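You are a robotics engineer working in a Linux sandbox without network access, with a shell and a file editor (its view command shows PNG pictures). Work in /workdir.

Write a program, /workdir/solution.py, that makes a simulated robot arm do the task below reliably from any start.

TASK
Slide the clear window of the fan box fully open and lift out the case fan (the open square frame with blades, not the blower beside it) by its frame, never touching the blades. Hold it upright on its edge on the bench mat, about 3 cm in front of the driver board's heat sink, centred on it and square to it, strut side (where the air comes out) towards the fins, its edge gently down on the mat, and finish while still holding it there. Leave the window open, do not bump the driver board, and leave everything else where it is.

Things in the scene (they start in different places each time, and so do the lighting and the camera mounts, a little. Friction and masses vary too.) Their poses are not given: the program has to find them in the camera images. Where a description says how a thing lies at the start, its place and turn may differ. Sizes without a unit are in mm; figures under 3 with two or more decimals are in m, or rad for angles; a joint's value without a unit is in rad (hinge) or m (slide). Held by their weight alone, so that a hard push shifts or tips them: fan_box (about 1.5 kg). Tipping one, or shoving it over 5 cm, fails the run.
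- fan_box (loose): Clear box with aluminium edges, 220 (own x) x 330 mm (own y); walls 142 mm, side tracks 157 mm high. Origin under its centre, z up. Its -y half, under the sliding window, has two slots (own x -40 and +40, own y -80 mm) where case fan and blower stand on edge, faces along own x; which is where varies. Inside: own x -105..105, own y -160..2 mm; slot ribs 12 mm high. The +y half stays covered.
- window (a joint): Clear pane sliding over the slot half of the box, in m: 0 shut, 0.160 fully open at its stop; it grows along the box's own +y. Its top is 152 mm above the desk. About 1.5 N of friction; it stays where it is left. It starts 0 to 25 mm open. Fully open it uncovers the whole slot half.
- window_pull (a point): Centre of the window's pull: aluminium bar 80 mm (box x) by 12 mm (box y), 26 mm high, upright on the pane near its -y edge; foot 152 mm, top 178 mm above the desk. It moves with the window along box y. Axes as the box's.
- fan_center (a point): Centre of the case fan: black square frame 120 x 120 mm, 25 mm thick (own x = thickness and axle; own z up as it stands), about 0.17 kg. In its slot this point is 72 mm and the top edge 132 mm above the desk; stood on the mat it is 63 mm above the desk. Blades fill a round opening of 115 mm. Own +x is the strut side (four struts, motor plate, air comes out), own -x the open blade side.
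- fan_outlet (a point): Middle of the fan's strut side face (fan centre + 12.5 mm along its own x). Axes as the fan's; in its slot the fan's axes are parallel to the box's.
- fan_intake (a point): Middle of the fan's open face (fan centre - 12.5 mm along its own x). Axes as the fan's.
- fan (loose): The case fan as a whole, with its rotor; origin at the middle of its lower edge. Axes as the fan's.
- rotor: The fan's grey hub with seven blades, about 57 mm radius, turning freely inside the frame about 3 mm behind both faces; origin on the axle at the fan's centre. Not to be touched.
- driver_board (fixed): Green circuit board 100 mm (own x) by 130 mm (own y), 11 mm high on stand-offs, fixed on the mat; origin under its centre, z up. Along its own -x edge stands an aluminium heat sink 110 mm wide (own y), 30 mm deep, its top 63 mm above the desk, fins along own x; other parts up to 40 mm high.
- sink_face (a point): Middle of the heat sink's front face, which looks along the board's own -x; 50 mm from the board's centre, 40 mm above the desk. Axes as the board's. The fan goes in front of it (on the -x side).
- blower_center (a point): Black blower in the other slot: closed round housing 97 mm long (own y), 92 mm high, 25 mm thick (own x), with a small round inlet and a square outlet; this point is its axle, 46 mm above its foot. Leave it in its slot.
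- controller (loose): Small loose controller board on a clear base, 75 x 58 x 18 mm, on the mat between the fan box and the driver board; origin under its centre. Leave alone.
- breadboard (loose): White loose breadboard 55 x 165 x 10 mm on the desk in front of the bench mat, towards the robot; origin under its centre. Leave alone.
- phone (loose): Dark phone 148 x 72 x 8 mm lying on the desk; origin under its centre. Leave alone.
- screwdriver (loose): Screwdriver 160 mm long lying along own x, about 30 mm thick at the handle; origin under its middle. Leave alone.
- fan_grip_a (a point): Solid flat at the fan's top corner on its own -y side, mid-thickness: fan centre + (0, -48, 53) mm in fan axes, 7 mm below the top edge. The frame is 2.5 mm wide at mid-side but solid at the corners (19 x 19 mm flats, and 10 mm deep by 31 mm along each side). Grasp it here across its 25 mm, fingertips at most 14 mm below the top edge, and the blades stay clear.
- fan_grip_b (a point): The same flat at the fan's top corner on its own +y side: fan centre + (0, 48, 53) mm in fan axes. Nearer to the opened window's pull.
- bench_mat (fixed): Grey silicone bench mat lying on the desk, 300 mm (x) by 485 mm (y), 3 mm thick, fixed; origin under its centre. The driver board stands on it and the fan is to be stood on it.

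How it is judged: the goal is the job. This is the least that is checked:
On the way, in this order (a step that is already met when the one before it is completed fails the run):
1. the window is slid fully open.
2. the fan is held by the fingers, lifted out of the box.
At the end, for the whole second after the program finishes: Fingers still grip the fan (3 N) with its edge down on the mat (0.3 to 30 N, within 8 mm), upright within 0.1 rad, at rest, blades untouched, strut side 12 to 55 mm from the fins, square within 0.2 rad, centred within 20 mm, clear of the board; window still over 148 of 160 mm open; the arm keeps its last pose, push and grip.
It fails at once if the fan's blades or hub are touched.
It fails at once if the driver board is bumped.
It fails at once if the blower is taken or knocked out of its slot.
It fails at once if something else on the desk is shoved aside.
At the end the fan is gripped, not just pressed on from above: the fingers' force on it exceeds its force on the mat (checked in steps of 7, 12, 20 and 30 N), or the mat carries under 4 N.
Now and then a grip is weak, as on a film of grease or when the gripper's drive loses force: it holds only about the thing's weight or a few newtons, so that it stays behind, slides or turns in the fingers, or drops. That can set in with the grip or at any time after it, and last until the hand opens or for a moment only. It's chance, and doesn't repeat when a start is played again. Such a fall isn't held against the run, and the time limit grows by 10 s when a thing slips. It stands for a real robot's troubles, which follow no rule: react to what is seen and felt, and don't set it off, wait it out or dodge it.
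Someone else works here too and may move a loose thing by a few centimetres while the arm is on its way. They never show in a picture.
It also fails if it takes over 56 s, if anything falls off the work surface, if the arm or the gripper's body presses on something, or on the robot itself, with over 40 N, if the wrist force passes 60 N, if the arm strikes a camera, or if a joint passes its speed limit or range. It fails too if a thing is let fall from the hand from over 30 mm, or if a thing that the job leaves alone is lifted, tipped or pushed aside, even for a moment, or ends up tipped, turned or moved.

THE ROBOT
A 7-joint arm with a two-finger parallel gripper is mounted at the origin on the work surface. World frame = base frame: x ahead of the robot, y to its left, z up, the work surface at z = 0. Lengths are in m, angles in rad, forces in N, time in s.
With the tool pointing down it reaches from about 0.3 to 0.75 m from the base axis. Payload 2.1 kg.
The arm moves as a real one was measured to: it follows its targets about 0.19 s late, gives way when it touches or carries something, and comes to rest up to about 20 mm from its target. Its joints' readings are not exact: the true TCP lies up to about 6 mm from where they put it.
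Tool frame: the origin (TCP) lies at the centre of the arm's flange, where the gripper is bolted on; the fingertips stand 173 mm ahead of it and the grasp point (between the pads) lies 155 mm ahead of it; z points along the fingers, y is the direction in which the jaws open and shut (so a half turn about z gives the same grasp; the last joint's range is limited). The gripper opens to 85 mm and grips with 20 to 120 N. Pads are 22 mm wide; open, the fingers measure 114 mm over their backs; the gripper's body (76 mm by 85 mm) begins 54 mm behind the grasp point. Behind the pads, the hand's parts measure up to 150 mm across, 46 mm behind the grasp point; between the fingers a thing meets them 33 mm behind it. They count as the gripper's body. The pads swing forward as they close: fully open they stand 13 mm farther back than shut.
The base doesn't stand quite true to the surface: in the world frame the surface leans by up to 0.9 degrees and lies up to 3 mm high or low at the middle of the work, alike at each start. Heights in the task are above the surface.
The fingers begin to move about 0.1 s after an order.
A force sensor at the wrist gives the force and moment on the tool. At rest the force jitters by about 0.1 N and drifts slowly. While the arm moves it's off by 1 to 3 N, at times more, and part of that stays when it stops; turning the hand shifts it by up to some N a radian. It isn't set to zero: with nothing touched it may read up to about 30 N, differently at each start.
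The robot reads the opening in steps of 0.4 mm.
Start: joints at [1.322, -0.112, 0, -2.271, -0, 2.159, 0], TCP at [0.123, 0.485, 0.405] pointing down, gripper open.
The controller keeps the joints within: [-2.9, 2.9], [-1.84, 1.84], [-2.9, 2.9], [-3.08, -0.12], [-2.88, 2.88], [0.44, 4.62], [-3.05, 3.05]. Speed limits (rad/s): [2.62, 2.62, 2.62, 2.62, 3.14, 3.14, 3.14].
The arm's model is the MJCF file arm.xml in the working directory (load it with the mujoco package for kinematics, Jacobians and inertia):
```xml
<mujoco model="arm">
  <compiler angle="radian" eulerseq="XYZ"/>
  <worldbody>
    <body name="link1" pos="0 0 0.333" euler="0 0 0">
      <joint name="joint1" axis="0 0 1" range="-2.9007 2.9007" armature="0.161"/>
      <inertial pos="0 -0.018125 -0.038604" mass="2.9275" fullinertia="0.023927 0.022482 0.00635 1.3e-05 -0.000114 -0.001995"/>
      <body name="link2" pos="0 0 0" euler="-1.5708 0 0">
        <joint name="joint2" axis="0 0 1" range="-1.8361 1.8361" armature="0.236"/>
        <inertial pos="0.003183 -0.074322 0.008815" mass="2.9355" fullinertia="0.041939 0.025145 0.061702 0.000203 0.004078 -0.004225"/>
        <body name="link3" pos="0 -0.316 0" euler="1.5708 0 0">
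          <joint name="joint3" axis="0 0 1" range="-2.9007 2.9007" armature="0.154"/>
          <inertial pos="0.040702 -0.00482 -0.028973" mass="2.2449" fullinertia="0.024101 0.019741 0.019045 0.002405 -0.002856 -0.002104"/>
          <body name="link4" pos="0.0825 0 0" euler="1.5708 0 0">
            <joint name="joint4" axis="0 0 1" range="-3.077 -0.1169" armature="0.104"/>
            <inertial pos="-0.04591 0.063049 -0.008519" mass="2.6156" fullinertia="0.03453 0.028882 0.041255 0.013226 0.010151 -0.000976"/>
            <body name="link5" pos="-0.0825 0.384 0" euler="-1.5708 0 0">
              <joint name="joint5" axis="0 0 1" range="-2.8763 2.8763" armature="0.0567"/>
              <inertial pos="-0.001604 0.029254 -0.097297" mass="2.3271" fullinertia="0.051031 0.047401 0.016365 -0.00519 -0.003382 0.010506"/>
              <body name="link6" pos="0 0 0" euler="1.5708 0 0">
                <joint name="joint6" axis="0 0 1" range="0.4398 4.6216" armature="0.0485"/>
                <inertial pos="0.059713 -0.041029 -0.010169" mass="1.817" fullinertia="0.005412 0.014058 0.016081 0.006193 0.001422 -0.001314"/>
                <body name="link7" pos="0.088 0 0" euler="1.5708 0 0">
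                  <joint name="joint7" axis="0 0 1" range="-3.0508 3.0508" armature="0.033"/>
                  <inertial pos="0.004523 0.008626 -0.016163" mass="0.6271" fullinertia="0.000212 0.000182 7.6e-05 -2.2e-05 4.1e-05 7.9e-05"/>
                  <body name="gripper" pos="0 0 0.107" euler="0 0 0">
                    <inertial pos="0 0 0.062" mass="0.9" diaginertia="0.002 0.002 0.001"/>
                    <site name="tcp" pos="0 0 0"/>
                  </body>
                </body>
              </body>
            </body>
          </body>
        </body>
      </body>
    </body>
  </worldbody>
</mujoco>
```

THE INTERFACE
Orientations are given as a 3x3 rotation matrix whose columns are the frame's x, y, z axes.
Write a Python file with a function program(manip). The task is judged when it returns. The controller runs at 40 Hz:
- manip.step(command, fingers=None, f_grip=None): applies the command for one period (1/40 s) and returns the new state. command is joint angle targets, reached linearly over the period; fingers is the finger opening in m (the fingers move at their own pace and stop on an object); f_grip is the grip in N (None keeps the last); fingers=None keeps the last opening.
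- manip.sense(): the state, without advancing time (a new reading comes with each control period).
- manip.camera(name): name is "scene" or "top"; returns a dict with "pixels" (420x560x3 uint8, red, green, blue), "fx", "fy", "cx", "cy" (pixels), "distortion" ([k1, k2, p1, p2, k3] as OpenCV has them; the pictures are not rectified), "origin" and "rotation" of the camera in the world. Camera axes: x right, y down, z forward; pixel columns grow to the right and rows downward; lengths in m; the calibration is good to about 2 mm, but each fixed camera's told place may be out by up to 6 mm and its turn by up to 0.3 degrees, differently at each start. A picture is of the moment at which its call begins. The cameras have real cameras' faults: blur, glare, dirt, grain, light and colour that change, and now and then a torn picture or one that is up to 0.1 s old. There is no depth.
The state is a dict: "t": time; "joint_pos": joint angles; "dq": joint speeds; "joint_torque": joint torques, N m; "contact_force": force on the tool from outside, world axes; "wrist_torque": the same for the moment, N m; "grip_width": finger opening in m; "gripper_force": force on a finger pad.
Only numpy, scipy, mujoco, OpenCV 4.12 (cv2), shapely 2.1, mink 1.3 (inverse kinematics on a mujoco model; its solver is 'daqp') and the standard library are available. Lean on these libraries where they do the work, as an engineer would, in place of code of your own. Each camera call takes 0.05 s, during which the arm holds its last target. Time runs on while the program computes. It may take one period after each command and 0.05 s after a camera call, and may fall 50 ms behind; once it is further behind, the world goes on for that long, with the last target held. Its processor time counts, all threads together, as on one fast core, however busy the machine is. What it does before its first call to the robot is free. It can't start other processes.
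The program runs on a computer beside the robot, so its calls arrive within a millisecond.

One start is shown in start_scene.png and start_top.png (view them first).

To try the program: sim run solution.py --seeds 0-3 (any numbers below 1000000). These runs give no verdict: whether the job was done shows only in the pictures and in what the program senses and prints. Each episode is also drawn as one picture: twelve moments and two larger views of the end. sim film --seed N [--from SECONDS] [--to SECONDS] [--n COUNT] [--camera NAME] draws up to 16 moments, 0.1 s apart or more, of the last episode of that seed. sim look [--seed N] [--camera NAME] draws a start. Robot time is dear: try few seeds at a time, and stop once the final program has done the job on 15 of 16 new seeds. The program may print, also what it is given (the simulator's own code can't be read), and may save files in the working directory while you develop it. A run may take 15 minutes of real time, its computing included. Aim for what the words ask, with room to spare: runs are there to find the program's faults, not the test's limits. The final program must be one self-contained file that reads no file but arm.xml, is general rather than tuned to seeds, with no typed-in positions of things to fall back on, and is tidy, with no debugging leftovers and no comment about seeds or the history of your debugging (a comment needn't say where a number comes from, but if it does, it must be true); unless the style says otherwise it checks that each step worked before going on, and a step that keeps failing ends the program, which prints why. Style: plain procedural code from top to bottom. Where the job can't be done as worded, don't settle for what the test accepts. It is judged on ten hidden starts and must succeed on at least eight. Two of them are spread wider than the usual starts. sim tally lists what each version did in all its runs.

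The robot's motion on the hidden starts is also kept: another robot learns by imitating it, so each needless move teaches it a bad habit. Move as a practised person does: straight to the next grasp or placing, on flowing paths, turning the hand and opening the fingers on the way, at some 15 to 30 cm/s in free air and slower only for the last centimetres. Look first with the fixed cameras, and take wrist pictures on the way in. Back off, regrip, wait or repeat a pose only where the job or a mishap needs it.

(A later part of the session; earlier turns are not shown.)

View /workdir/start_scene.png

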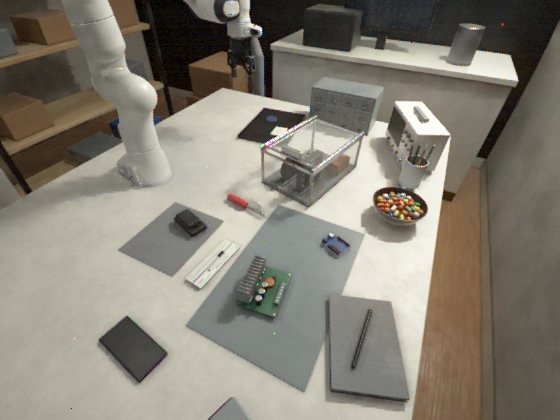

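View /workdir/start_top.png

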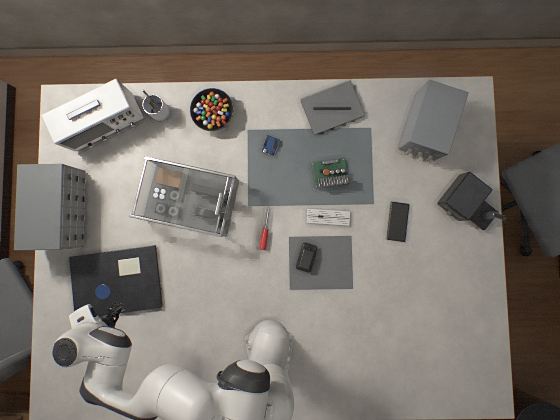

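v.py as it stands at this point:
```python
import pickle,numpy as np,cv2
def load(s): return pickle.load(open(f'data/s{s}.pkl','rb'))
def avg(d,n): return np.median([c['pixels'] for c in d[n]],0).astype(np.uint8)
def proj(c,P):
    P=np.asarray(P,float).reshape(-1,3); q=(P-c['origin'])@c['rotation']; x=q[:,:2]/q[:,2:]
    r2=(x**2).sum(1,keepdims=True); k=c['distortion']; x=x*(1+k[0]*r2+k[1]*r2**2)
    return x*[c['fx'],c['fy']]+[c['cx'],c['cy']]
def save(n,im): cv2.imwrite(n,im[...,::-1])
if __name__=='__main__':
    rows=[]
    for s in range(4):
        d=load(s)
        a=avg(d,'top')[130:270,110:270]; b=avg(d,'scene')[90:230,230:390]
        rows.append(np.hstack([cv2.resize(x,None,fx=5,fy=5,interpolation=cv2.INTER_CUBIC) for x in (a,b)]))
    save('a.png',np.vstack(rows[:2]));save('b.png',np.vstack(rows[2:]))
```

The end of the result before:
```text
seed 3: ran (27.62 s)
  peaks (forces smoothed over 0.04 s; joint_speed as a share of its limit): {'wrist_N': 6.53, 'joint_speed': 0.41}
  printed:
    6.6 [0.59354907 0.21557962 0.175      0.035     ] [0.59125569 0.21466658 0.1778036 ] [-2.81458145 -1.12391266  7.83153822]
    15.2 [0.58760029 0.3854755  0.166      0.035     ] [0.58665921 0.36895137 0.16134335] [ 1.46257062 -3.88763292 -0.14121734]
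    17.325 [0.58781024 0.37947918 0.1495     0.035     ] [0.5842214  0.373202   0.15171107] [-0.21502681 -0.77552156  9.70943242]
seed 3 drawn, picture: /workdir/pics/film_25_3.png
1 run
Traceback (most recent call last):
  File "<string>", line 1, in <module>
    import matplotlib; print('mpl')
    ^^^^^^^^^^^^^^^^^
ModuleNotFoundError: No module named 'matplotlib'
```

```bash
cd /workdir; cat > a1.py <<'E'
from v import *
np.set_printoptions(linewidth=220,suppress=True,precision=1)
L,I=pickle.load(open('e1.pkl','rb'))
f0=L[0][2]['contact_force'];m0=L[0][2]['wrist_torque']
for x,q,s,(p,R) in L[::8]:
    print('%.2f'%s['t'],x[:3]*1000,(p-x[:3])*1000,(s['joint_pos']-q)*1000,s['contact_force']-f0,(s['wrist_torque']-m0)*100,'%.1f'%(s['grip_width']*1000))
rows=[np.hstack([cv2.resize(x,None,fx=3,fy=3,interpolation=cv2.INTER_CUBIC) for x in (avg(d,'top')[120:270,110:270],avg(d,'scene')[60:210,230:390])]) for d in I]
save('a.png',np.hstack([np.vstack(rows[:3]),np.vstack(rows[3:])]))
E
python a1.py
```

View /workdir/a.png

View /workdir/pics/film_25_3.png

```text
0.03 [123.1 484.5 229.7] [ 0. -0. -0.] [-0.   2.8 -0.   4.1  0.  -5.2 -0. ] [0. 0. 0.] [0. 0. 0.] 85.5
0.23 [123.1 484.5 229.7] [-0.  -0.1 -0.4] [-0.   3.6  0.   4.1  0.  -5.2 -0. ] [-0.1 -0.2 -0.2] [-0.2 -0.2 -0.6] 85.5
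0.42 [123.1 484.5 229.7] [-0.1 -0.2 -1. ] [-0.   4.9  0.   4.1  0.  -5.2 -0. ] [-0.   0.1 -0.2] [ 0.7 -0.2 -1. ] 85.5
0.62 [124.1 483.9 229.7] [-1.1  0.4 -1.1] [ 1.2  5.9  1.1  5.1  0.1 -5.3  2.8] [-0.1  0.1 -0.1] [ 1.2 -0.5 -0.3] 83.1
0.82 [138.7 475.6 229.5] [-15.4   8.6  -1. ] [22.1 18.  12.1 19.   1.8 -7.2 43. ] [-0.4  0.4 -0.2] [ 2.1  2.6 -0.4] 55.3
1.02 [178.2 453.  229.2] [-42.2  26.   -2.4] [ 70.1  42.9  26.9  43.6   6.3 -10.9 122.4] [-1.7  1.2 -0.1] [ 5.6 11.7  0.6] 25.7
1.23 [243.  415.9 228.5] [-62.9  42.7  -5.5] [123.2  53.1  28.8  47.7  12.1 -14.  189.5] [-1.4  0.6 -0.4] [ 9.2  8.7 -0.5] 25.0
1.43 [325.4 368.9 227.7] [-74.2  50.7  -5.1] [164.6  13.1  16.    5.1   9.8 -13.2 232.5] [0.3 0.8 0.8] [ 5.8  1.6 -0.3] 25.0
1.62 [412.9 318.8 226.8] [-81.8  43.8  -3.3] [179.  -72.8  -8.  -88.9   0.6  -0.9 234.5] [-0.9 -0.4  0.4] [-1.6 -1.8 -1.1] 25.0
1.82 [491.9 273.7 226. ] [-79.8  31.8   2.1] [ 162.6 -145.2  -31.4 -171.8   -9.6   25.5  196.1] [ 0.1 -1.1  0.5] [-6.4 -0.3 -0.9] 25.0
2.02 [550.8 240.  225.4] [-61.1  19.4   2.9] [ 127.8 -149.7  -47.6 -193.5  -12.2   60.7  135.4] [-0.7 -0.1  1. ] [-8.5 -3.1 -1.9] 25.0
2.23 [583.7 221.2 225.1] [-35.6   7.1  -2.2] [  77.3 -101.6  -41.  -152.2   -9.5   69.9   76.6] [ 1.  -0.8  0.1] [-7.8 -4.6 -1. ] 25.0
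2.42 [593.3 215.7 225. ] [-12.2  -2.4  -6.6] [ 36.2 -40.7 -30.6 -79.4  -6.1  52.2  32.4] [ 0.8 -1.   0.5] [-7.6 -5.3 -1.1] 25.0
2.62 [593.5 215.6 225. ] [-1.4 -3.7 -7.9] [ 18.2  -8.7 -21.2 -36.2  -4.4  38.5  16.9] [ 0.7 -0.1 -0.6] [-5.  -1.7 -0.8] 25.0
2.83 [593.5 215.6 225. ] [-1.  -0.5 -6.8] [ 17.1  -5.6 -15.8 -28.6  -3.9  34.   16.5] [-0.2  0.1 -0. ] [-2.8  2.5 -1.3] 25.0
3.02 [593.5 215.6 225. ] [-1.1  0.3 -6.4] [ 17.   -5.6 -14.6 -27.6  -3.8  33.1  16.5] [-0.2 -0.2 -0.1] [-3.   1.4 -1.4] 25.0
3.23 [593.5 215.6 225. ] [-1.  -0.2 -6.4] [ 16.2  -5.6 -14.5 -27.6  -3.8  33.1  16.4] [-0.  -0.2 -0.1] [-3.8  1.4 -0.9] 25.0
3.42 [593.5 215.6 225. ] [-1.  -0.2 -6.4] [ 16.   -5.6 -14.4 -27.6  -3.8  33.   16.4] [-0.1 -0.1 -0.3] [-3.9  1.  -1.1] 25.0
3.62 [593.5 215.6 225. ] [-1.  -0.1 -6.4] [ 16.   -5.6 -14.3 -27.6  -3.8  33.   16.4] [-0.1 -0.1 -0.3] [-4.1  2.  -0.6] 25.0
3.83 [593.5 215.6 225. ] [-1.  -0.1 -6.4] [ 16.   -5.6 -14.3 -27.6  -3.7  33.   16.4] [-0.1 -0.2 -0.2] [-2.9  2.  -0.5] 25.0
4.12 [593.5 215.6 224.5] [-1.  -0.1 -5.9] [ 16.   -6.  -14.3 -26.9  -3.7  31.9  16.4] [-0.2 -0.1 -0.1] [-4.3  2.6 -0.4] 25.0
4.33 [593.5 215.6 220.5] [-1.  -0.1 -2. ] [ 16.   -9.4 -14.3 -21.5  -3.7  22.9  16.4] [-0.1 -0.2 -0.1] [-2.9  2.2 -0.8] 25.0
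4.53 [593.5 215.6 216.5] [-1.4 -0.3 -0.3] [ 16.   -9.4 -14.3 -16.1  -3.7  13.9  16.4] [-0.3  0.   0.1] [-2.8  0.9 -0.8] 25.0
4.72 [593.5 215.6 212.5] [-2.1 -0.6 -0.2] [ 15.9  -7.  -14.3 -11.   -3.7   4.9  16.4] [-0.1  0.2 -0.3] [-2.9  0.6 -0. ] 25.0
4.92 [593.5 215.6 208.5] [-2.8 -0.9  0.1] [ 15.9  -5.  -14.3  -5.9  -3.7  -4.   16.4] [-0.   0.1 -0.4] [-2.5 -0.6 -1.2] 25.0
5.12 [593.5 215.6 204.5] [-3.4 -1.1  0.7] [ 15.8  -3.6 -14.3  -1.   -3.7 -12.9  16.4] [ 0.2 -0.1 -0.1] [-2.3 -0.7 -0.8] 25.0
5.33 [593.5 215.6 200.5] [-4.  -1.4  1.3] [ 15.8  -2.3 -14.3   3.8  -3.7 -21.8  16.4] [ 0.1 -0.1 -0.1] [-2.2 -2.4 -0.9] 25.0
5.53 [593.5 215.6 196.5] [-4.6 -1.6  1.9] [ 15.7  -0.9 -14.3   8.4  -3.7 -30.1  16.4] [-0.1 -0.  -0.3] [-3.1 -1.8 -0.7] 25.0
5.72 [593.5 215.6 192.5] [-3.9 -1.4  2.3] [ 15.7   1.2 -14.3  13.   -3.7 -33.3  16.4] [-0.2 -0.1  0.4] [-1.7 -2.4 -0.6] 25.0
5.92 [593.5 215.6 188.5] [-3.  -1.1  2.6] [ 15.7   3.6 -14.3  17.3  -3.7 -35.2  16.4] [-0.5  0.3 -0.2] [-2.  -1.4 -1.6] 25.0
6.12 [593.5 215.6 184.5] [-2.5 -1.   2.5] [ 15.6   5.  -14.3  19.3  -3.7 -35.9  16.4] [-0.1 -0.2 -0.2] [-1.1 -2.7  0. ] 25.0
6.33 [593.5 215.6 180.5] [-2.4 -1.   2.5] [ 15.6   5.2 -14.2  19.5  -3.8 -36.   16.4] [-0.3  0.1 -0.1] [-2.1 -2.7 -1.1] 25.0
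6.53 [593.5 215.6 176.5] [-2.4 -1.   2.5] [ 15.6   5.  -14.2  19.4  -3.8 -36.   16.4] [-0.5  0.  -0.2] [-2.  -2.7 -1.1] 25.0
6.72 [593.5 215.6 175. ] [-2.3 -0.9  2.9] [ 15.5   4.6 -14.1  19.6  -3.7 -36.1  16.4] [-2.  -0.5  3.4] [-19.8  47.4  -1.9] 25.0
6.92 [593.5 215.6 175. ] [-2.3 -0.9  2.9] [ 15.5   4.6 -14.1  19.6  -3.7 -36.1  16.4] [-2.  -0.6  3.8] [-21.1  46.4  -1.9] 25.0
7.12 [593.5 215.6 175. ] [-2.3 -0.9  2.8] [ 15.5   4.6 -14.1  19.5  -3.7 -36.1  16.4] [-2.1 -0.5  3.8] [-20.7  46.4  -1.5] 25.0
7.33 [593.5 215.6 184.6] [-2.3 -0.9 -6.8] [ 15.5  15.8 -14.1   9.9  -3.7 -15.2  16.4] [-1.9 -0.6  3.9] [-20.5  46.3  -1.1] 25.0
7.53 [593.5 215.6 204.7] [ -1.8  -0.7 -25.6] [ 15.5  35.8 -14.1 -12.   -3.8  29.   16.4] [ 0.1 -0.1 -1.1] [-2.4  0.1 -0.6] 25.0
7.72 [593.6 215.5 210. ] [  3.1   1.2 -18.6] [ 15.5  28.1 -14.   -9.2  -3.8  38.4  16.5] [-0.  -0.5 -0. ] [-2.4 -1.6 -0.6] 25.0
7.92 [594.  203.2 210. ] [ 3.4 13.4 -9.2] [29.5 25.4 -9.6 10.1 -5.2 24.5 35.9] [-0.5  0.2  0.3] [-0.7  2.3 -0.8] 25.0
8.12 [594.9 177.5 210. ] [ 5.9 28.5 -8.5] [47.3 44.6 -4.9 39.7 -6.5 13.6 57.6] [-0.1  0.5  0.4] [ 3.8  2.1 -0.3] 25.0
8.32 [595.1 170.6 210. ] [10.7  9.7 -9.3] [21.7 44.2 -9.8 37.7 -5.  11.4 28.4] [ 0.3 -0.9  0.1] [-10.1  -1.1  -0.6] 25.0
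8.53 [595.1 170.6 203.9] [10.9 -1.  -2.8] [  7.9  30.8 -12.8  36.2  -4.1  -2.4  14.1] [ 0.1 -0.5 -0.1] [-7.7 -1.5 -1.3] 25.0
8.72 [595.1 170.6 185.4] [ 6.   0.4 11.2] [  8.7   9.5  -9.4  46.   -3.9 -43.5  13.9] [ 0.5  0.3 -0.2] [-0.9 -2.2 -1.4] 25.0
8.93 [595.1 170.6 169.2] [-0.7 -0.9 14.6] [  8.9  -7.2  -8.6  34.2  -3.8 -60.   13.9] [ 0.1 -0.4  0.2] [-2.6  0.4 -0.7] 25.0
9.12 [595.1 170.6 166. ] [-2.6 -1.4  1.6] [  9.    4.8  -8.7  16.9  -3.8 -33.9  13.9] [ 0.  -0.3 -0.8] [-2.7 -0.8 -0.3] 25.0
9.32 [595.1 170.6 166. ] [-2.6 -1.5 -4. ] [  9.   13.6  -8.7  14.7  -3.8 -25.5  13.9] [-0.3 -0.  -0.4] [-1.3 -2.6 -0.1] 25.0
9.53 [595.1 170.6 166. ] [-2.4 -1.4 -4. ] [  9.   13.6  -8.7  14.7  -3.7 -24.8  13.9] [-0.2 -0.2 -0. ] [-2.2 -2.2 -0.5] 25.0
9.72 [595.1 170.6 166. ] [-2.4 -1.4 -4. ] [  9.   13.6  -8.7  14.7  -3.7 -24.7  13.9] [-0.3 -0.  -0.1] [-1.6 -1.7  0. ] 25.0
9.93 [595.1 170.6 166. ] [-2.4 -1.4 -4. ] [  9.   13.6  -8.7  14.7  -3.7 -24.7  13.9] [-0.2 -0.  -0.1] [-2.4 -2.2 -0.2] 25.0
10.22 [595.1 170.6 166. ] [-2.4 -1.4 -4. ] [  9.   13.6  -8.7  14.7  -3.7 -24.7  13.9] [-0.1  0.  -0. ] [-2.4 -1.3 -0.5] 25.0
10.43 [595.  174.5 166. ] [-2.3 -5.2 -4. ] [  4.3  10.9 -10.1  10.8  -3.2 -23.4   7.5] [-0.3 -0.2 -0.1] [-2.8 -2.1 -0.9] 25.0
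10.62 [594.4 191.1 166. ] [ -2.6 -18.7  -4. ] [-17.7  -1.3  -9.1  -7.5  -1.5 -17.3 -19.5] [-0.1 -0.7 -0.8] [-5.9 -3.5  0. ] 25.0
10.82 [593.4 220.8 166. ] [ -5.3 -34.2  -3.7] [-44.3 -25.9  -4.7 -44.    0.5  -4.2 -60. ] [-0.6 -0.2 -0.2] [-9.9 -1.5 -0.8] 25.0
11.03 [592.1 256.6 166. ] [ -6.2 -42.9  -3. ] [-55.2 -47.8  -4.3 -77.3   1.2  14.3 -74. ] [-1.5 -3.   1.3] [-72.3  32.3   3.9] 25.0
11.22 [591.  288.6 166. ] [ -5.9 -39.6  -3.1] [-50.7 -57.1  -1.6 -95.4   1.1  34.2 -67.7] [-1.6 -2.3  1.5] [-75.2  35.9   1. ] 25.0
11.43 [590.3 308.9 166. ] [ -6.  -25.8  -3.2] [-33.1 -49.6   2.2 -87.   -0.5  41.2 -47.2] [-1.1 -1.9  1. ] [-60.2  27.   -2.2] 25.0
11.62 [590.1 315.4 166. ] [ -6.2 -11.1  -3.3] [-16.2 -31.3   6.2 -59.1  -2.5  31.7 -27.5] [-1.3 -1.2  0.7] [-47.1  35.6  -1.6] 25.0
11.82 [590. 318. 166.] [-4.7 -7.1 -4.3] [-13.1 -21.1   7.9 -45.9  -3.3  29.1 -23.4] [-1.3 -1.4  0.5] [-42.6  30.5  -0.1] 25.0
12.03 [589.8 322.  166. ] [-3.6 -9.9 -4.9] [-17.9 -20.7   8.3 -46.5  -3.5  29.  -27. ] [-1.4 -1.9  0.4] [-49.9  35.   -0.8] 25.0
12.22 [589.7 326.  166. ] [ -3.5 -10.3  -4.8] [-18.5 -21.4   8.4 -47.7  -3.6  29.3 -27.2] [-1.4 -1.8  0.5] [-49.3  27.6  -0.9] 25.0
12.43 [589.5 330.  166. ] [-3.5 -9.9 -4.8] [-17.9 -21.3   8.5 -47.8  -3.6  29.9 -26.7] [-1.1 -1.8  0.3] [-48.1  26.9  -0.5] 25.0
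12.62 [589.4 334.  166. ] [-3.5 -9.8 -4.8] [-17.8 -21.4   8.5 -47.9  -3.6  30.  -26.6] [-1.2 -1.9  0.3] [-48.4  28.1  -1. ] 25.0
12.82 [589.3 338.  166. ] [-3.4 -9.9 -4.8] [-17.8 -21.6   8.5 -48.2  -3.6  30.  -26.6] [-1.3 -1.8  0.4] [-48.6  27.8  -1.3] 25.0
13.03 [589.1 342.  166. ] [-3.4 -9.9 -4.8] [-17.7 -21.8   8.5 -48.6  -3.6  30.1 -26.5] [-0.9 -1.7  0.5] [-48.6  27.6  -1.4] 25.0
13.22 [589. 346. 166.] [-3.4 -9.8 -4.8] [-17.6 -22.    8.5 -48.9  -3.6  30.2 -26.5] [-1.4 -1.7  0.5] [-48.8  27.   -1.4] 25.0
13.43 [588.8 350.  166. ] [-3.4 -9.8 -4.8] [-17.5 -22.2   8.6 -49.2  -3.6  30.3 -26.4] [-1.3 -1.9  0.6] [-48.2  27.6  -1.9] 25.0
13.62 [588.7 354.  166. ] [ -3.3 -11.6  -4.7] [-19.4 -23.2   8.3 -50.1  -3.6  27.7 -26.9] [-1.3 -3.9  1. ] [-103.4   30.7   -2.5] 25.0
13.82 [588.6 358.  166. ] [ -3.2 -15.5  -4.7] [-24.3 -26.1   8.3 -53.5  -3.6  23.6 -30.1] [-1.2 -5.6  0.9] [-149.4   22.9   -0.2] 25.0
14.03 [588.4 362.  166. ] [ -2.7 -17.4  -4.7] [-26.9 -27.7   8.3 -56.   -3.6  24.  -32.1] [-1.2 -5.   0.9] [-141.2   12.1    0.1] 25.0
14.22 [588.3 366.  166. ] [ -2.1 -16.7  -4.7] [-26.5 -26.9   8.3 -55.3  -3.7  25.9 -31.3] [-0.3 -5.2  0.8] [-136.9    5.7   -1.9] 25.0
14.43 [588.1 370.  166. ] [ -1.7 -16.4  -4.7] [-26.3 -26.3   8.3 -54.5  -3.7  26.4 -30.9] [-0.2 -4.9  0.7] [-136.6    3.8   -2.6] 25.0
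14.62 [588. 374. 166.] [ -1.4 -16.5  -4.7] [-26.5 -26.2   8.4 -54.5  -3.7  26.6 -30.9] [-0.2 -5.1  0.7] [-137.4    2.1   -3.2] 25.0
14.82 [587.9 378.  166. ] [ -1.2 -16.6  -4.7] [-26.6 -26.3   8.4 -54.8  -3.7  26.9 -30.9] [-0.3 -5.   0.7] [-137.7   -0.3   -3.9] 25.0
15.03 [587.7 382.  166. ] [ -1.1 -16.6  -4.7] [-26.5 -26.4   8.4 -55.   -3.7  27.2 -30.8] [-0.4 -5.2  0.4] [-137.    -2.3   -2.6] 25.0
15.22 [587.6 385.5 166. ] [ -0.9 -16.   -4.7] [-25.9 -25.6   8.5 -53.8  -3.7  26.8 -30. ] [-0.3 -5.1  0.8] [-137.6   -3.9   -3.4] 25.0
15.43 [587.6 385.5 166. ] [ -0.9 -12.6  -4.7] [-22.1 -19.7   9.  -44.3  -4.1  23.5 -25.9] [-0.1 -4.6  0.9] [-132.8   -0.6   -4.1] 25.0
15.72 [587.6 385.5 166. ] [ -0.9 -11.9  -4.6] [-21.3 -18.1   9.  -41.5  -4.2  21.8 -25.2] [-0.4 -4.8  0.7] [-129.6    4.5   -3.8] 25.0
15.93 [587.7 381.8 166. ] [-1.  -8.3 -4.6] [-17.4 -11.6   9.7 -30.9  -4.6  17.7 -20.5] [-0.5 -4.3  0.7] [-117.2    9.1   -3.4] 25.0
16.12 [587.8 379.5 166. ] [-1.  -6.1 -4.7] [-14.4  -7.6   9.3 -24.4  -4.5  15.2 -17.7] [-0.9 -3.2  0.6] [-85.4  24.1  -2.5] 25.0
16.32 [587.8 379.5 166. ] [-1.  -6.1 -4.7] [-14.2  -7.6   9.  -24.4  -4.3  15.2 -17.8] [-1.1 -3.1  0.6] [-85.7  24.6  -1.5] 25.0
16.52 [587.8 379.5 165.5] [-1.  -6.1 -4.1] [-14.1  -8.1   8.9 -23.9  -4.2  14.2 -17.9] [-1.  -3.1  0.5] [-85.9  24.4  -1.7] 25.0
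16.73 [587.8 379.5 161.5] [-1.  -6.1 -0.2] [-14.1 -12.2   8.9 -20.   -4.2   6.1 -17.9] [-1.2 -3.3  1.6] [-88.4  27.6  -0.9] 25.0
16.93 [587.8 379.5 157.5] [-1.1 -6.1  3.6] [-14.  -16.2   8.8 -16.2  -4.2  -1.9 -17.9] [-0.9 -3.   2.9] [-82.7  19.2  -2.3] 25.0
17.12 [587.8 379.5 153.5] [-1.9 -6.3  4.6] [-13.6 -16.    8.8 -12.5  -4.2  -9.9 -17.9] [ 0.4 -1.3  1. ] [-33.5 -12.3  -2. ] 25.0
17.32 [587.8 379.5 149.5] [-3.6 -6.3  2.2] [-12.3 -11.1   8.8  -8.8  -4.2 -17.3 -17.9] [-1.2 -4.  10.3] [-107.4   21.7   -2.4] 25.0
17.52 [588.  372.9 153.7] [-3.7  0.3 -1.8] [ -5.2   4.6   9.9   5.9  -5.  -16.1  -9.3] [-2.3 -2.7  5.4] [-74.7  55.2  -0.7] 25.0
17.73 [588.9 347.5 169.8] [ -3.7  24.5 -17.5] [23.6 61.7 11.8 56.1 -6.9 -8.5 23.9] [-0.1  0.9  0.1] [ 5.9  3.8 -0.7] 25.0
17.93 [589.8 322.1 185.8] [  4.9  32.4 -26.7] [35.4 99.   4.3 88.  -7.3  3.3 47.8] [ 0.2  0.9 -1. ] [ 2.1 -1.4 -0.9] 25.0
18.12 [590.  315.5 190. ] [ 13.   12.6 -14. ] [ 9.6 65.  -0.7 63.5 -5.6  7.1 24.6] [-0.1 -1.3  0.3] [-9.9 -4.1 -1.4] 25.0
18.32 [585.9 315.2 187.9] [15.6  3.5 -3.4] [-1.9 44.5 -3.1 57.9 -4.4 -3.9 12.8] [0.2 0.2 0.8] [-4.9  1.7 -0.7] 38.4
18.52 [570.1 313.8 180. ] [23.2  3.4  0.1] [ -9.3  70.9  -1.8 111.1  -3.5 -44.5   2.6] [1.2 0.4 0.5] [-2.8 -4.4  0.6] 54.9
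18.73 [554.3 312.5 172.1] [23.5  3.  -1.4] [-12.1  82.2  -0.3 127.   -3.3 -65.6  -7.7] [ 0.4  0.4 -0.7] [-2.1 -3.2 -1.4] 54.9
18.93 [550.1 312.1 170. ] [11.9  2.4 -7.1] [ -6.1  59.4   1.3  76.8  -3.8 -41.6 -10.1] [-0.2  0.  -0.1] [-1.4  0.2 -0.8] 54.9
19.12 [550.1 312.1 170. ] [ 4.8  0.6 -8.1] [ -3.8  40.5   2.   45.2  -4.1 -29.9  -9.9] [-0.2 -0.2 -0.3] [-2.9 -1.4 -0.8] 54.9
19.32 [550.1 312.1 170. ] [ 3.7 -0.  -7. ] [ -4.   35.    2.2  39.5  -4.2 -28.9  -9.9] [-0.  -0.2 -0. ] [-1.5 -4.2 -0.4] 54.9
19.52 [550.1 312.1 170. ] [ 3.6 -0.1 -7.1] [ -4.   34.7   2.3  38.7  -4.2 -28.3  -9.9] [ 0.1 -0.1 -0.2] [-2.3 -2.2 -0. ] 54.9
19.73 [550.1 312.1 170. ] [ 3.5 -0.1 -7.2] [ -4.1  34.7   2.3  38.4  -4.2 -28.1  -9.8] [-0.1  0.1 -0.1] [-1.8 -2.7 -0.2] 54.9
20.02 [550.3 306.6 170. ] [ 3.3  5.4 -7.2] [  2.1  42.    4.1  49.3  -4.9 -31.7  -1.6] [-0.   0.1  0. ] [-0.9 -3.6 -1.1] 54.9
20.23 [551.2 281.7 170. ] [ 2.  27.1 -8. ] [ 29.7  68.3   8.7  86.3  -7.1 -42.4  35.7] [-0.3  1.3 -0.1] [ 6.7 -1.4 -0.4] 54.9
20.43 [552.4 246.6 170. ] [ 3.2 39.2 -9. ] [ 50.1  84.6   7.3 106.4  -8.4 -47.1  68.7] [-0.5  0.1 -0.5] [ 4.9 -2.  -1.1] 54.9
20.62 [553.3 221.7 170. ] [ 6.3 25.8 -8.5] [ 38.4  72.8  -0.9  88.7  -7.6 -42.3  53.4] [ 0.1 -0.3 -0.9] [-5.5 -5.  -0.2] 54.9
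20.82 [553.5 216.2 170. ] [ 6.1  4.1 -7.2] [ 12.5  47.2  -7.9  54.5  -5.6 -34.   22.7] [-0.1 -1.1 -0.2] [-9.6 -4.9 -1. ] 54.9
21.02 [553.5 216.2 170. ] [ 3.7 -1.2 -6.4] [  8.4  34.4 -10.8  37.9  -4.6 -29.8  15.6] [-0.2  0.2 -0.3] [-2.6 -2.7 -0.7] 54.9
21.23 [553.5 216.2 170. ] [ 2.6  0.1 -6.8] [  9.4  33.2  -9.2  35.2  -4.3 -28.3  15.4] [-0.1  0.3 -0.1] [-0.9 -2.3  0. ] 54.9
21.43 [553.5 216.2 170. ] [ 2.5  0.2 -6.9] [  9.6  33.2  -9.3  34.8  -4.3 -28.   15.3] [ 0.  -0.1 -0. ] [-2.1 -3.2 -0.8] 54.9
21.62 [553.5 216.2 170. ] [ 2.5  0.2 -6.9] [  9.7  33.2  -9.3  34.8  -4.2 -27.9  15.3] [-0.1 -0.  -0. ] [-1.4 -2.6 -0.5] 54.9
21.93 [553.5 216.2 178.7] [  2.5   0.2 -15.5] [ 9.8 44.5 -9.4 26.6 -4.2 -8.3 15.3] [-0.1  0.1 -0.2] [-1.  -3.7 -0.7] 54.9
22.12 [553.5 216.2 217.6] [  4.2   0.9 -47.7] [  9.8  78.4  -9.4 -17.6  -4.2  81.   15.3] [ 0.2 -0.7 -1.7] [-2.8  0.  -0.9] 54.9
22.32 [553.5 216.2 272.4] [  4.7   1.1 -68.3] [  9.8  78.2  -9.4 -74.3  -4.2 147.6  15.3] [-1.3  0.7 -1. ] [-1.9  0.6 -0.4] 54.9
22.52 [553.5 216.2 311.3] [  3.6   0.7 -47.2] [  9.8  36.2  -9.3 -74.7  -4.2 111.7  15.3] [ 0.6 -0.5  1.2] [-2.8 -1.5 -1.5] 54.9
22.73 [553.5 216.2 320. ] [  1.9  -0.  -11.4] [  9.8  -0.   -9.3 -31.9  -4.2  43.2  15.3] [ 0.3 -0.1  1.8] [-3.5  2.9 -0.8] 54.9
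22.93 [553.2 212.6 318.5] [ 2.1  3.6 -1.7] [13.4 -0.6 -7.4 -8.3 -4.4 21.2 18.8] [0.  0.1 0.1] [-3.8  1.6 -0.9] 54.9
23.12 [551.6 192.1 310.2] [ 4.1 22.   4.9] [34.1 25.2  0.5 42.6 -5.  -7.4 38.4] [0.1 0.8 0.3] [ 2.   1.3 -0.9] 54.9
23.32 [548.  148.3 292.3] [ 7.3 46.  12.9] [ 61.5  65.5  12.7 118.8  -5.1 -64.   64.7] [0.5 0.7 0.3] [ 7.3  0.2 -1.2] 54.9
23.52 [542.9  84.1 266. ] [13.1 63.6 18.7] [  93.1   85.3   14.6  161.4   -4.2 -102.5   86.7] [0.5 1.1 0.2] [ 6.1 -4.7 -0.8] 54.9
23.73 [536.8   8.1 235. ] [16.4 70.1 22.9] [ 119.1   63.4    8.1  146.    -3.7 -110.7  100.8] [ 0.6  0.6 -0.3] [ 2.5 -5.2 -0.3] 54.9
23.93 [530.6 -67.9 204. ] [13.9 65.9 23. ] [ 128.9   19.3   -3.2   93.6   -5.8 -101.4  101.5] [1.  1.4 0.6] [-3.1 -8.3 -1.5] 54.9
24.12 [ 525.5 -132.1  177.7] [ 5.1 53.4 21.6] [116.4 -29.7 -14.8  28.5  -9.  -80.8  86. ] [-0.4  0.3 -0.1] [-7.   0.4 -0.3] 54.9
24.32 [ 521.9 -175.9  159.8] [-2.3 34.6 16.5] [ 91.5 -45.  -28.9  -7.4  -9.9 -57.6  59. ] [ 0.4 -0.7 -0.7] [-9.5 -0.1 -0.3] 54.9
24.52 [ 520.3 -196.4  151.5] [-8.5 14.4  4.7] [ 58.6 -28.6 -36.1 -20.2  -8.  -29.8  31.2] [-0.3 -0.9 -0.1] [-11.4   0.5  -0.8] 54.9
24.73 [ 520. -200.  150.] [-11.5   2.1  -4.3] [ 28.7  -8.5 -29.9 -18.4  -5.6 -14.6  15.5] [-0.2 -0.7 -0.5] [-7.7  1.  -0.6] 54.9
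24.93 [ 520. -200.  150.] [-9.7  1.5 -4.7] [ 18.9  -3.5 -20.5 -13.1  -4.6 -13.9  14.1] [ 0.1  0.  -0.1] [-3.8 -1.9 -0.4] 54.9
25.12 [ 520. -200.  150.] [-8.2  3.  -4. ] [ 17.8  -3.5 -16.2 -11.4  -4.3 -13.9  13.9] [-0.   0.3 -0.3] [-2.2 -1.5 -1. ] 54.9
25.32 [ 520. -200.  150.] [-8.3  2.9 -4. ] [ 16.7  -3.5 -15.5 -11.4  -4.3 -13.9  13.8] [-0.1  0.2 -0. ] [-2.8 -0.8 -0.5] 54.9
25.52 [ 520. -200.  150.] [-8.4  2.7 -4. ] [ 16.1  -3.5 -15.3 -11.4  -4.2 -13.9  13.8] [ 0.   0.1 -0.1] [-2.7 -1.2  0. ] 54.9
25.73 [ 520. -200.  150.] [-8.3  2.7 -4. ] [ 16.1  -3.5 -15.2 -11.4  -4.2 -13.9  13.8] [-0.1  0.1 -0.2] [-2.6 -1.2 -0.5] 54.9
25.93 [ 520. -200.  150.] [-8.3  2.8 -4. ] [ 16.1  -3.5 -15.1 -11.4  -4.2 -13.9  13.8] [-0.   0.1 -0.1] [-2.7 -1.2 -0.3] 54.9
26.12 [ 520. -200.  150.] [-8.3  2.7 -4. ] [ 16.1  -3.5 -15.1 -11.4  -4.2 -13.9  13.8] [-0.1  0.1 -0.1] [-3.9 -0.2  0.3] 54.9
```

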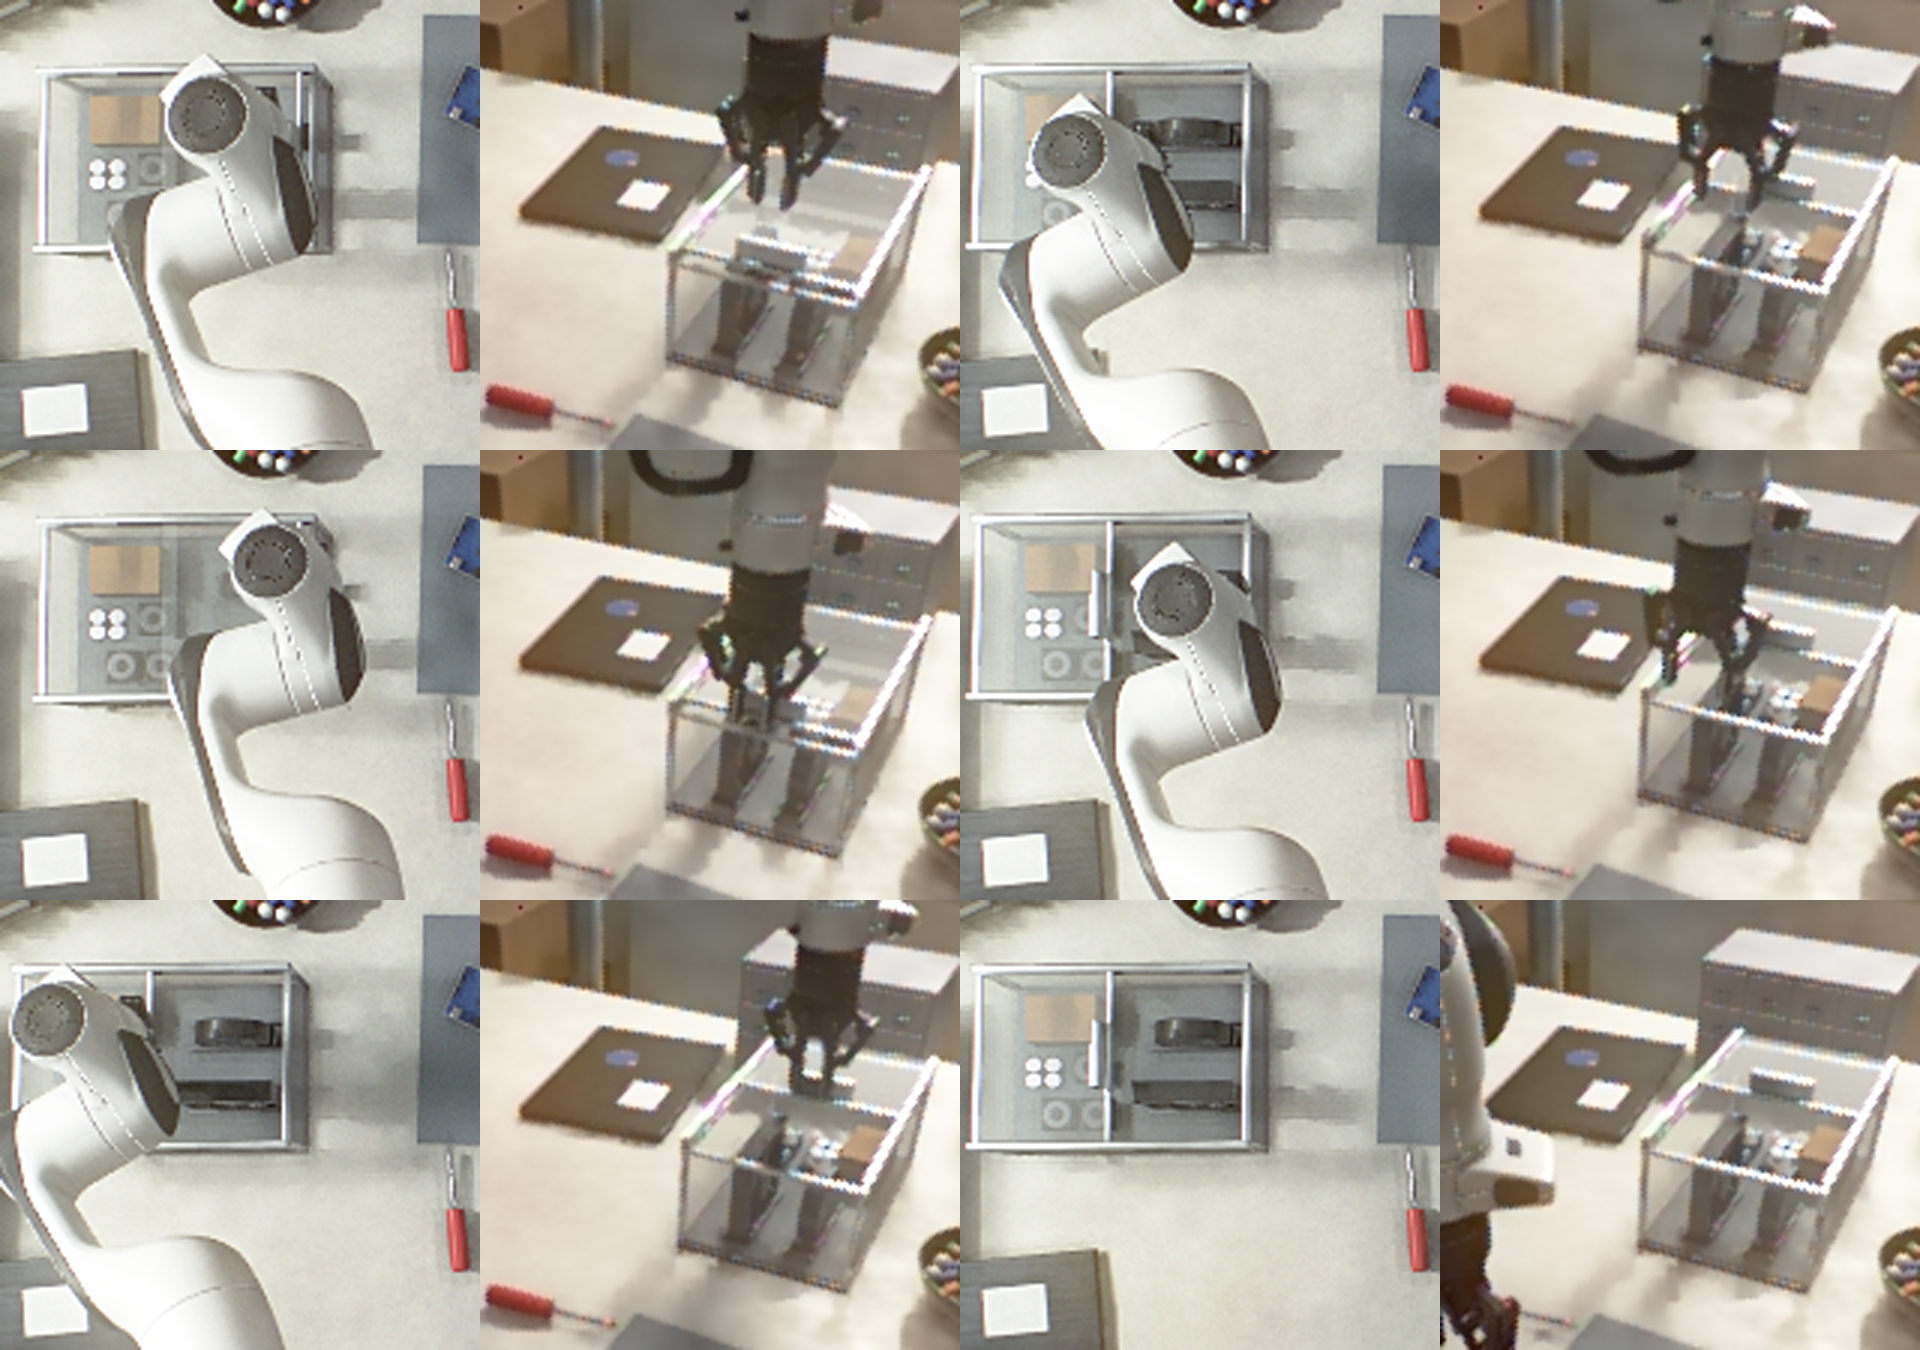

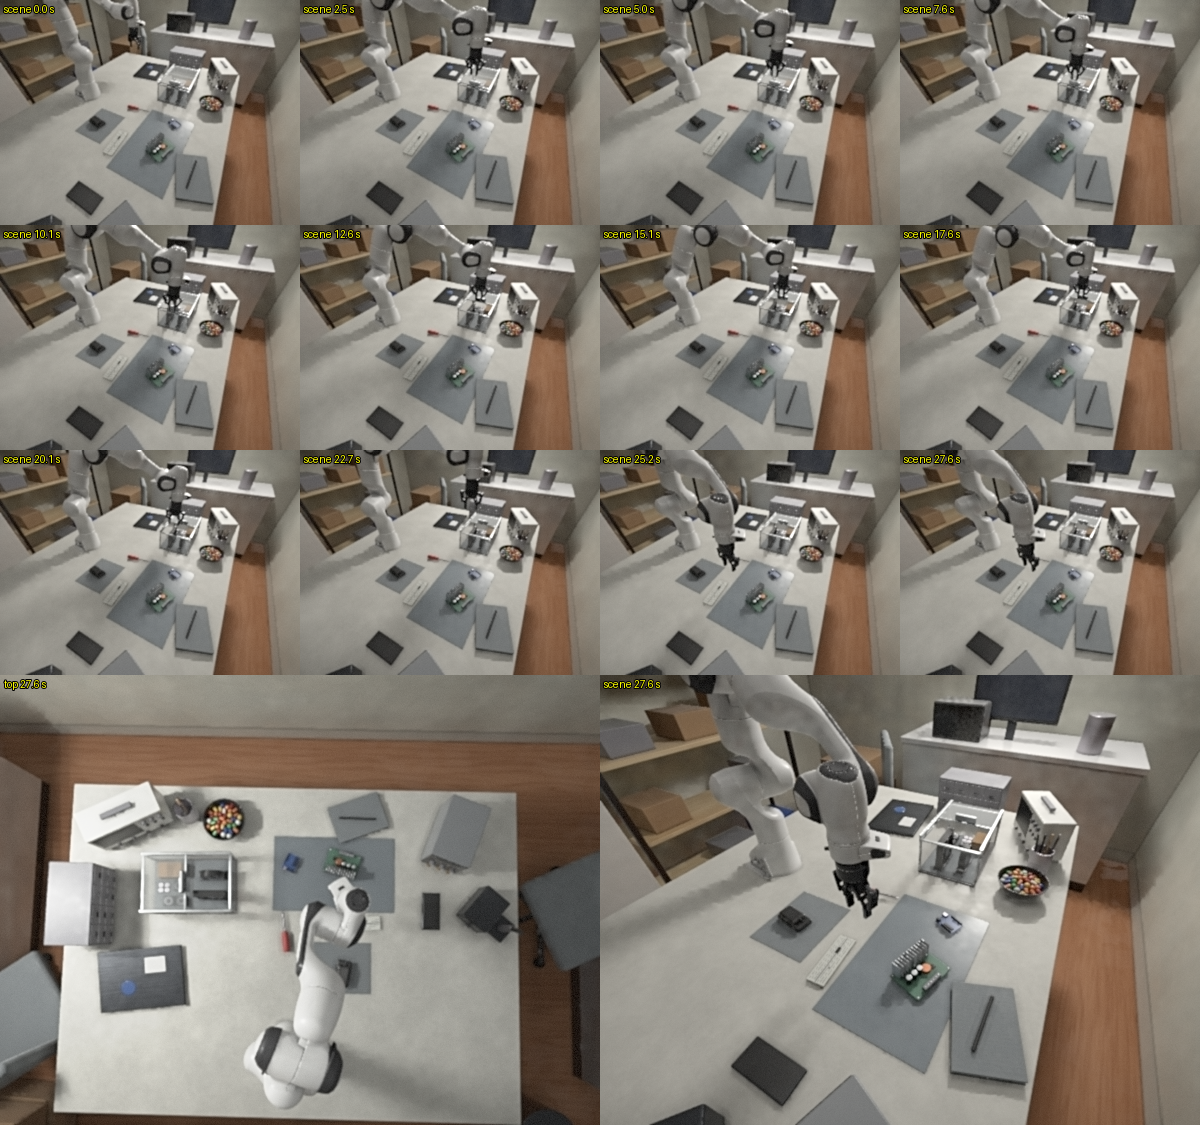

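```bash
cd /workdir; cat > a2.py <<'E'
from v import *
import mujoco
from scipy.signal import savgol_filter
np.set_printoptions(linewidth=220,suppress=True,precision=4)
L,I=pickle.load(open('e1.pkl','rb'))
m=mujoco.MjModel.from_xml_path('arm.xml');d=mujoco.MjData(m)
C=np.array([l[1] for l in L]);Q=np.array([l[2]['joint_pos'] for l in L]);V=np.array([l[2]['dq'] for l in L]);T=np.array([l[2]['t'] for l in L])
A=np.gradient(V,axis=0)*40;MA=[];G=[]
for q,a in zip(Q,A):
    d.qpos[:]=q;mujoco.mj_forward(m,d);r=np.zeros(7);mujoco.mj_mulM(m,d,r,a);MA.append(r);G.append(d.qfrc_bias.copy())
MA=np.array(MA);G=np.array(G)
for j in range(7):
  for dl in (0,1,2,3):
    k=(abs(V[:,j])>.01)&((T<10.8)|(T>17.7));e=(np.roll(C,dl,0)-Q)[k,j]
    X=np.c_[V[k,j],MA[k,j],np.sign(V[k,j]),np.ones(k.sum()),G[k,j]];w=np.linalg.lstsq(X,e,rcond=None)[0];print(j,dl,k.sum(),w,round((X@w-e).std()*1000,2))
E
python a2.py 2>/dev/null
```

```text
0 0 261 [ 0.1824  0.0065  0.0063 -0.0018  0.    ] 6.15
0 1 261 [ 0.1576  0.0047  0.0062 -0.0018  0.    ] 5.47
0 2 261 [ 0.1325  0.0032  0.0062 -0.0019  0.    ] 5.11
0 3 261 [ 0.1071  0.0019  0.0061 -0.002   0.    ] 4.97
1 0 405 [0.2034 0.0099 0.0164 0.0364 0.0014] 14.24
1 1 405 [0.1915 0.0087 0.0157 0.0246 0.0011] 13.1
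1 2 405 [0.1781 0.0075 0.015  0.0139 0.0008] 12.21
1 3 405 [0.163  0.0064 0.0143 0.0045 0.0006] 11.58
2 0 208 [ 0.0981  0.0083  0.0013  0.0096 -0.0138] 5.3
2 1 208 [ 0.0924  0.0072  0.0017  0.0097 -0.0156] 4.9
2 2 208 [ 0.0848  0.0063  0.002   0.0098 -0.0172] 4.54
2 3 208 [ 0.0753  0.0054  0.0023  0.0099 -0.0185] 4.21
3 0 351 [ 0.2391  0.0116  0.019   0.1323 -0.0061] 19.15
3 1 351 [ 0.2209  0.0081  0.0181  0.1159 -0.0054] 16.76
3 2 351 [ 0.2013  0.0049  0.0174  0.1003 -0.0047] 14.83
3 3 351 [ 0.1804  0.002   0.0167  0.0853 -0.0041] 13.44
4 0 8 [ 0.0751 -0.0115  0.1577 -0.1577  0.4606] 0.02
4 1 8 [ 0.0759 -0.0163  0.1094 -0.1094  0.3151] 0.03
4 2 8 [ 0.0749 -0.0193  0.0632 -0.0632  0.1757] 0.03
4 3 8 [ 0.0726 -0.0204  0.02   -0.02    0.0457] 0.03
5 0 269 [ 0.1551 -0.1393  0.0397 -0.2736  0.1115] 12.71
5 1 269 [ 0.1373 -0.1161  0.0367 -0.1226  0.0492] 10.72
5 2 269 [ 0.1184 -0.095   0.0336  0.0359 -0.0162] 8.95
5 3 269 [ 0.0984 -0.0767  0.0305  0.1998 -0.0837] 7.46
6 0 207 [ 0.1714  0.4787  0.0188  0.0021 -4.8997] 3.77
6 1 207 [ 0.1478  0.3622  0.0188  0.002  -4.79  ] 3.17
6 2 207 [ 0.1238  0.2596  0.0186  0.0017 -4.8109] 2.87
6 3 207 [ 0.0995  0.1719  0.0182  0.0012 -4.9429] 2.73
```

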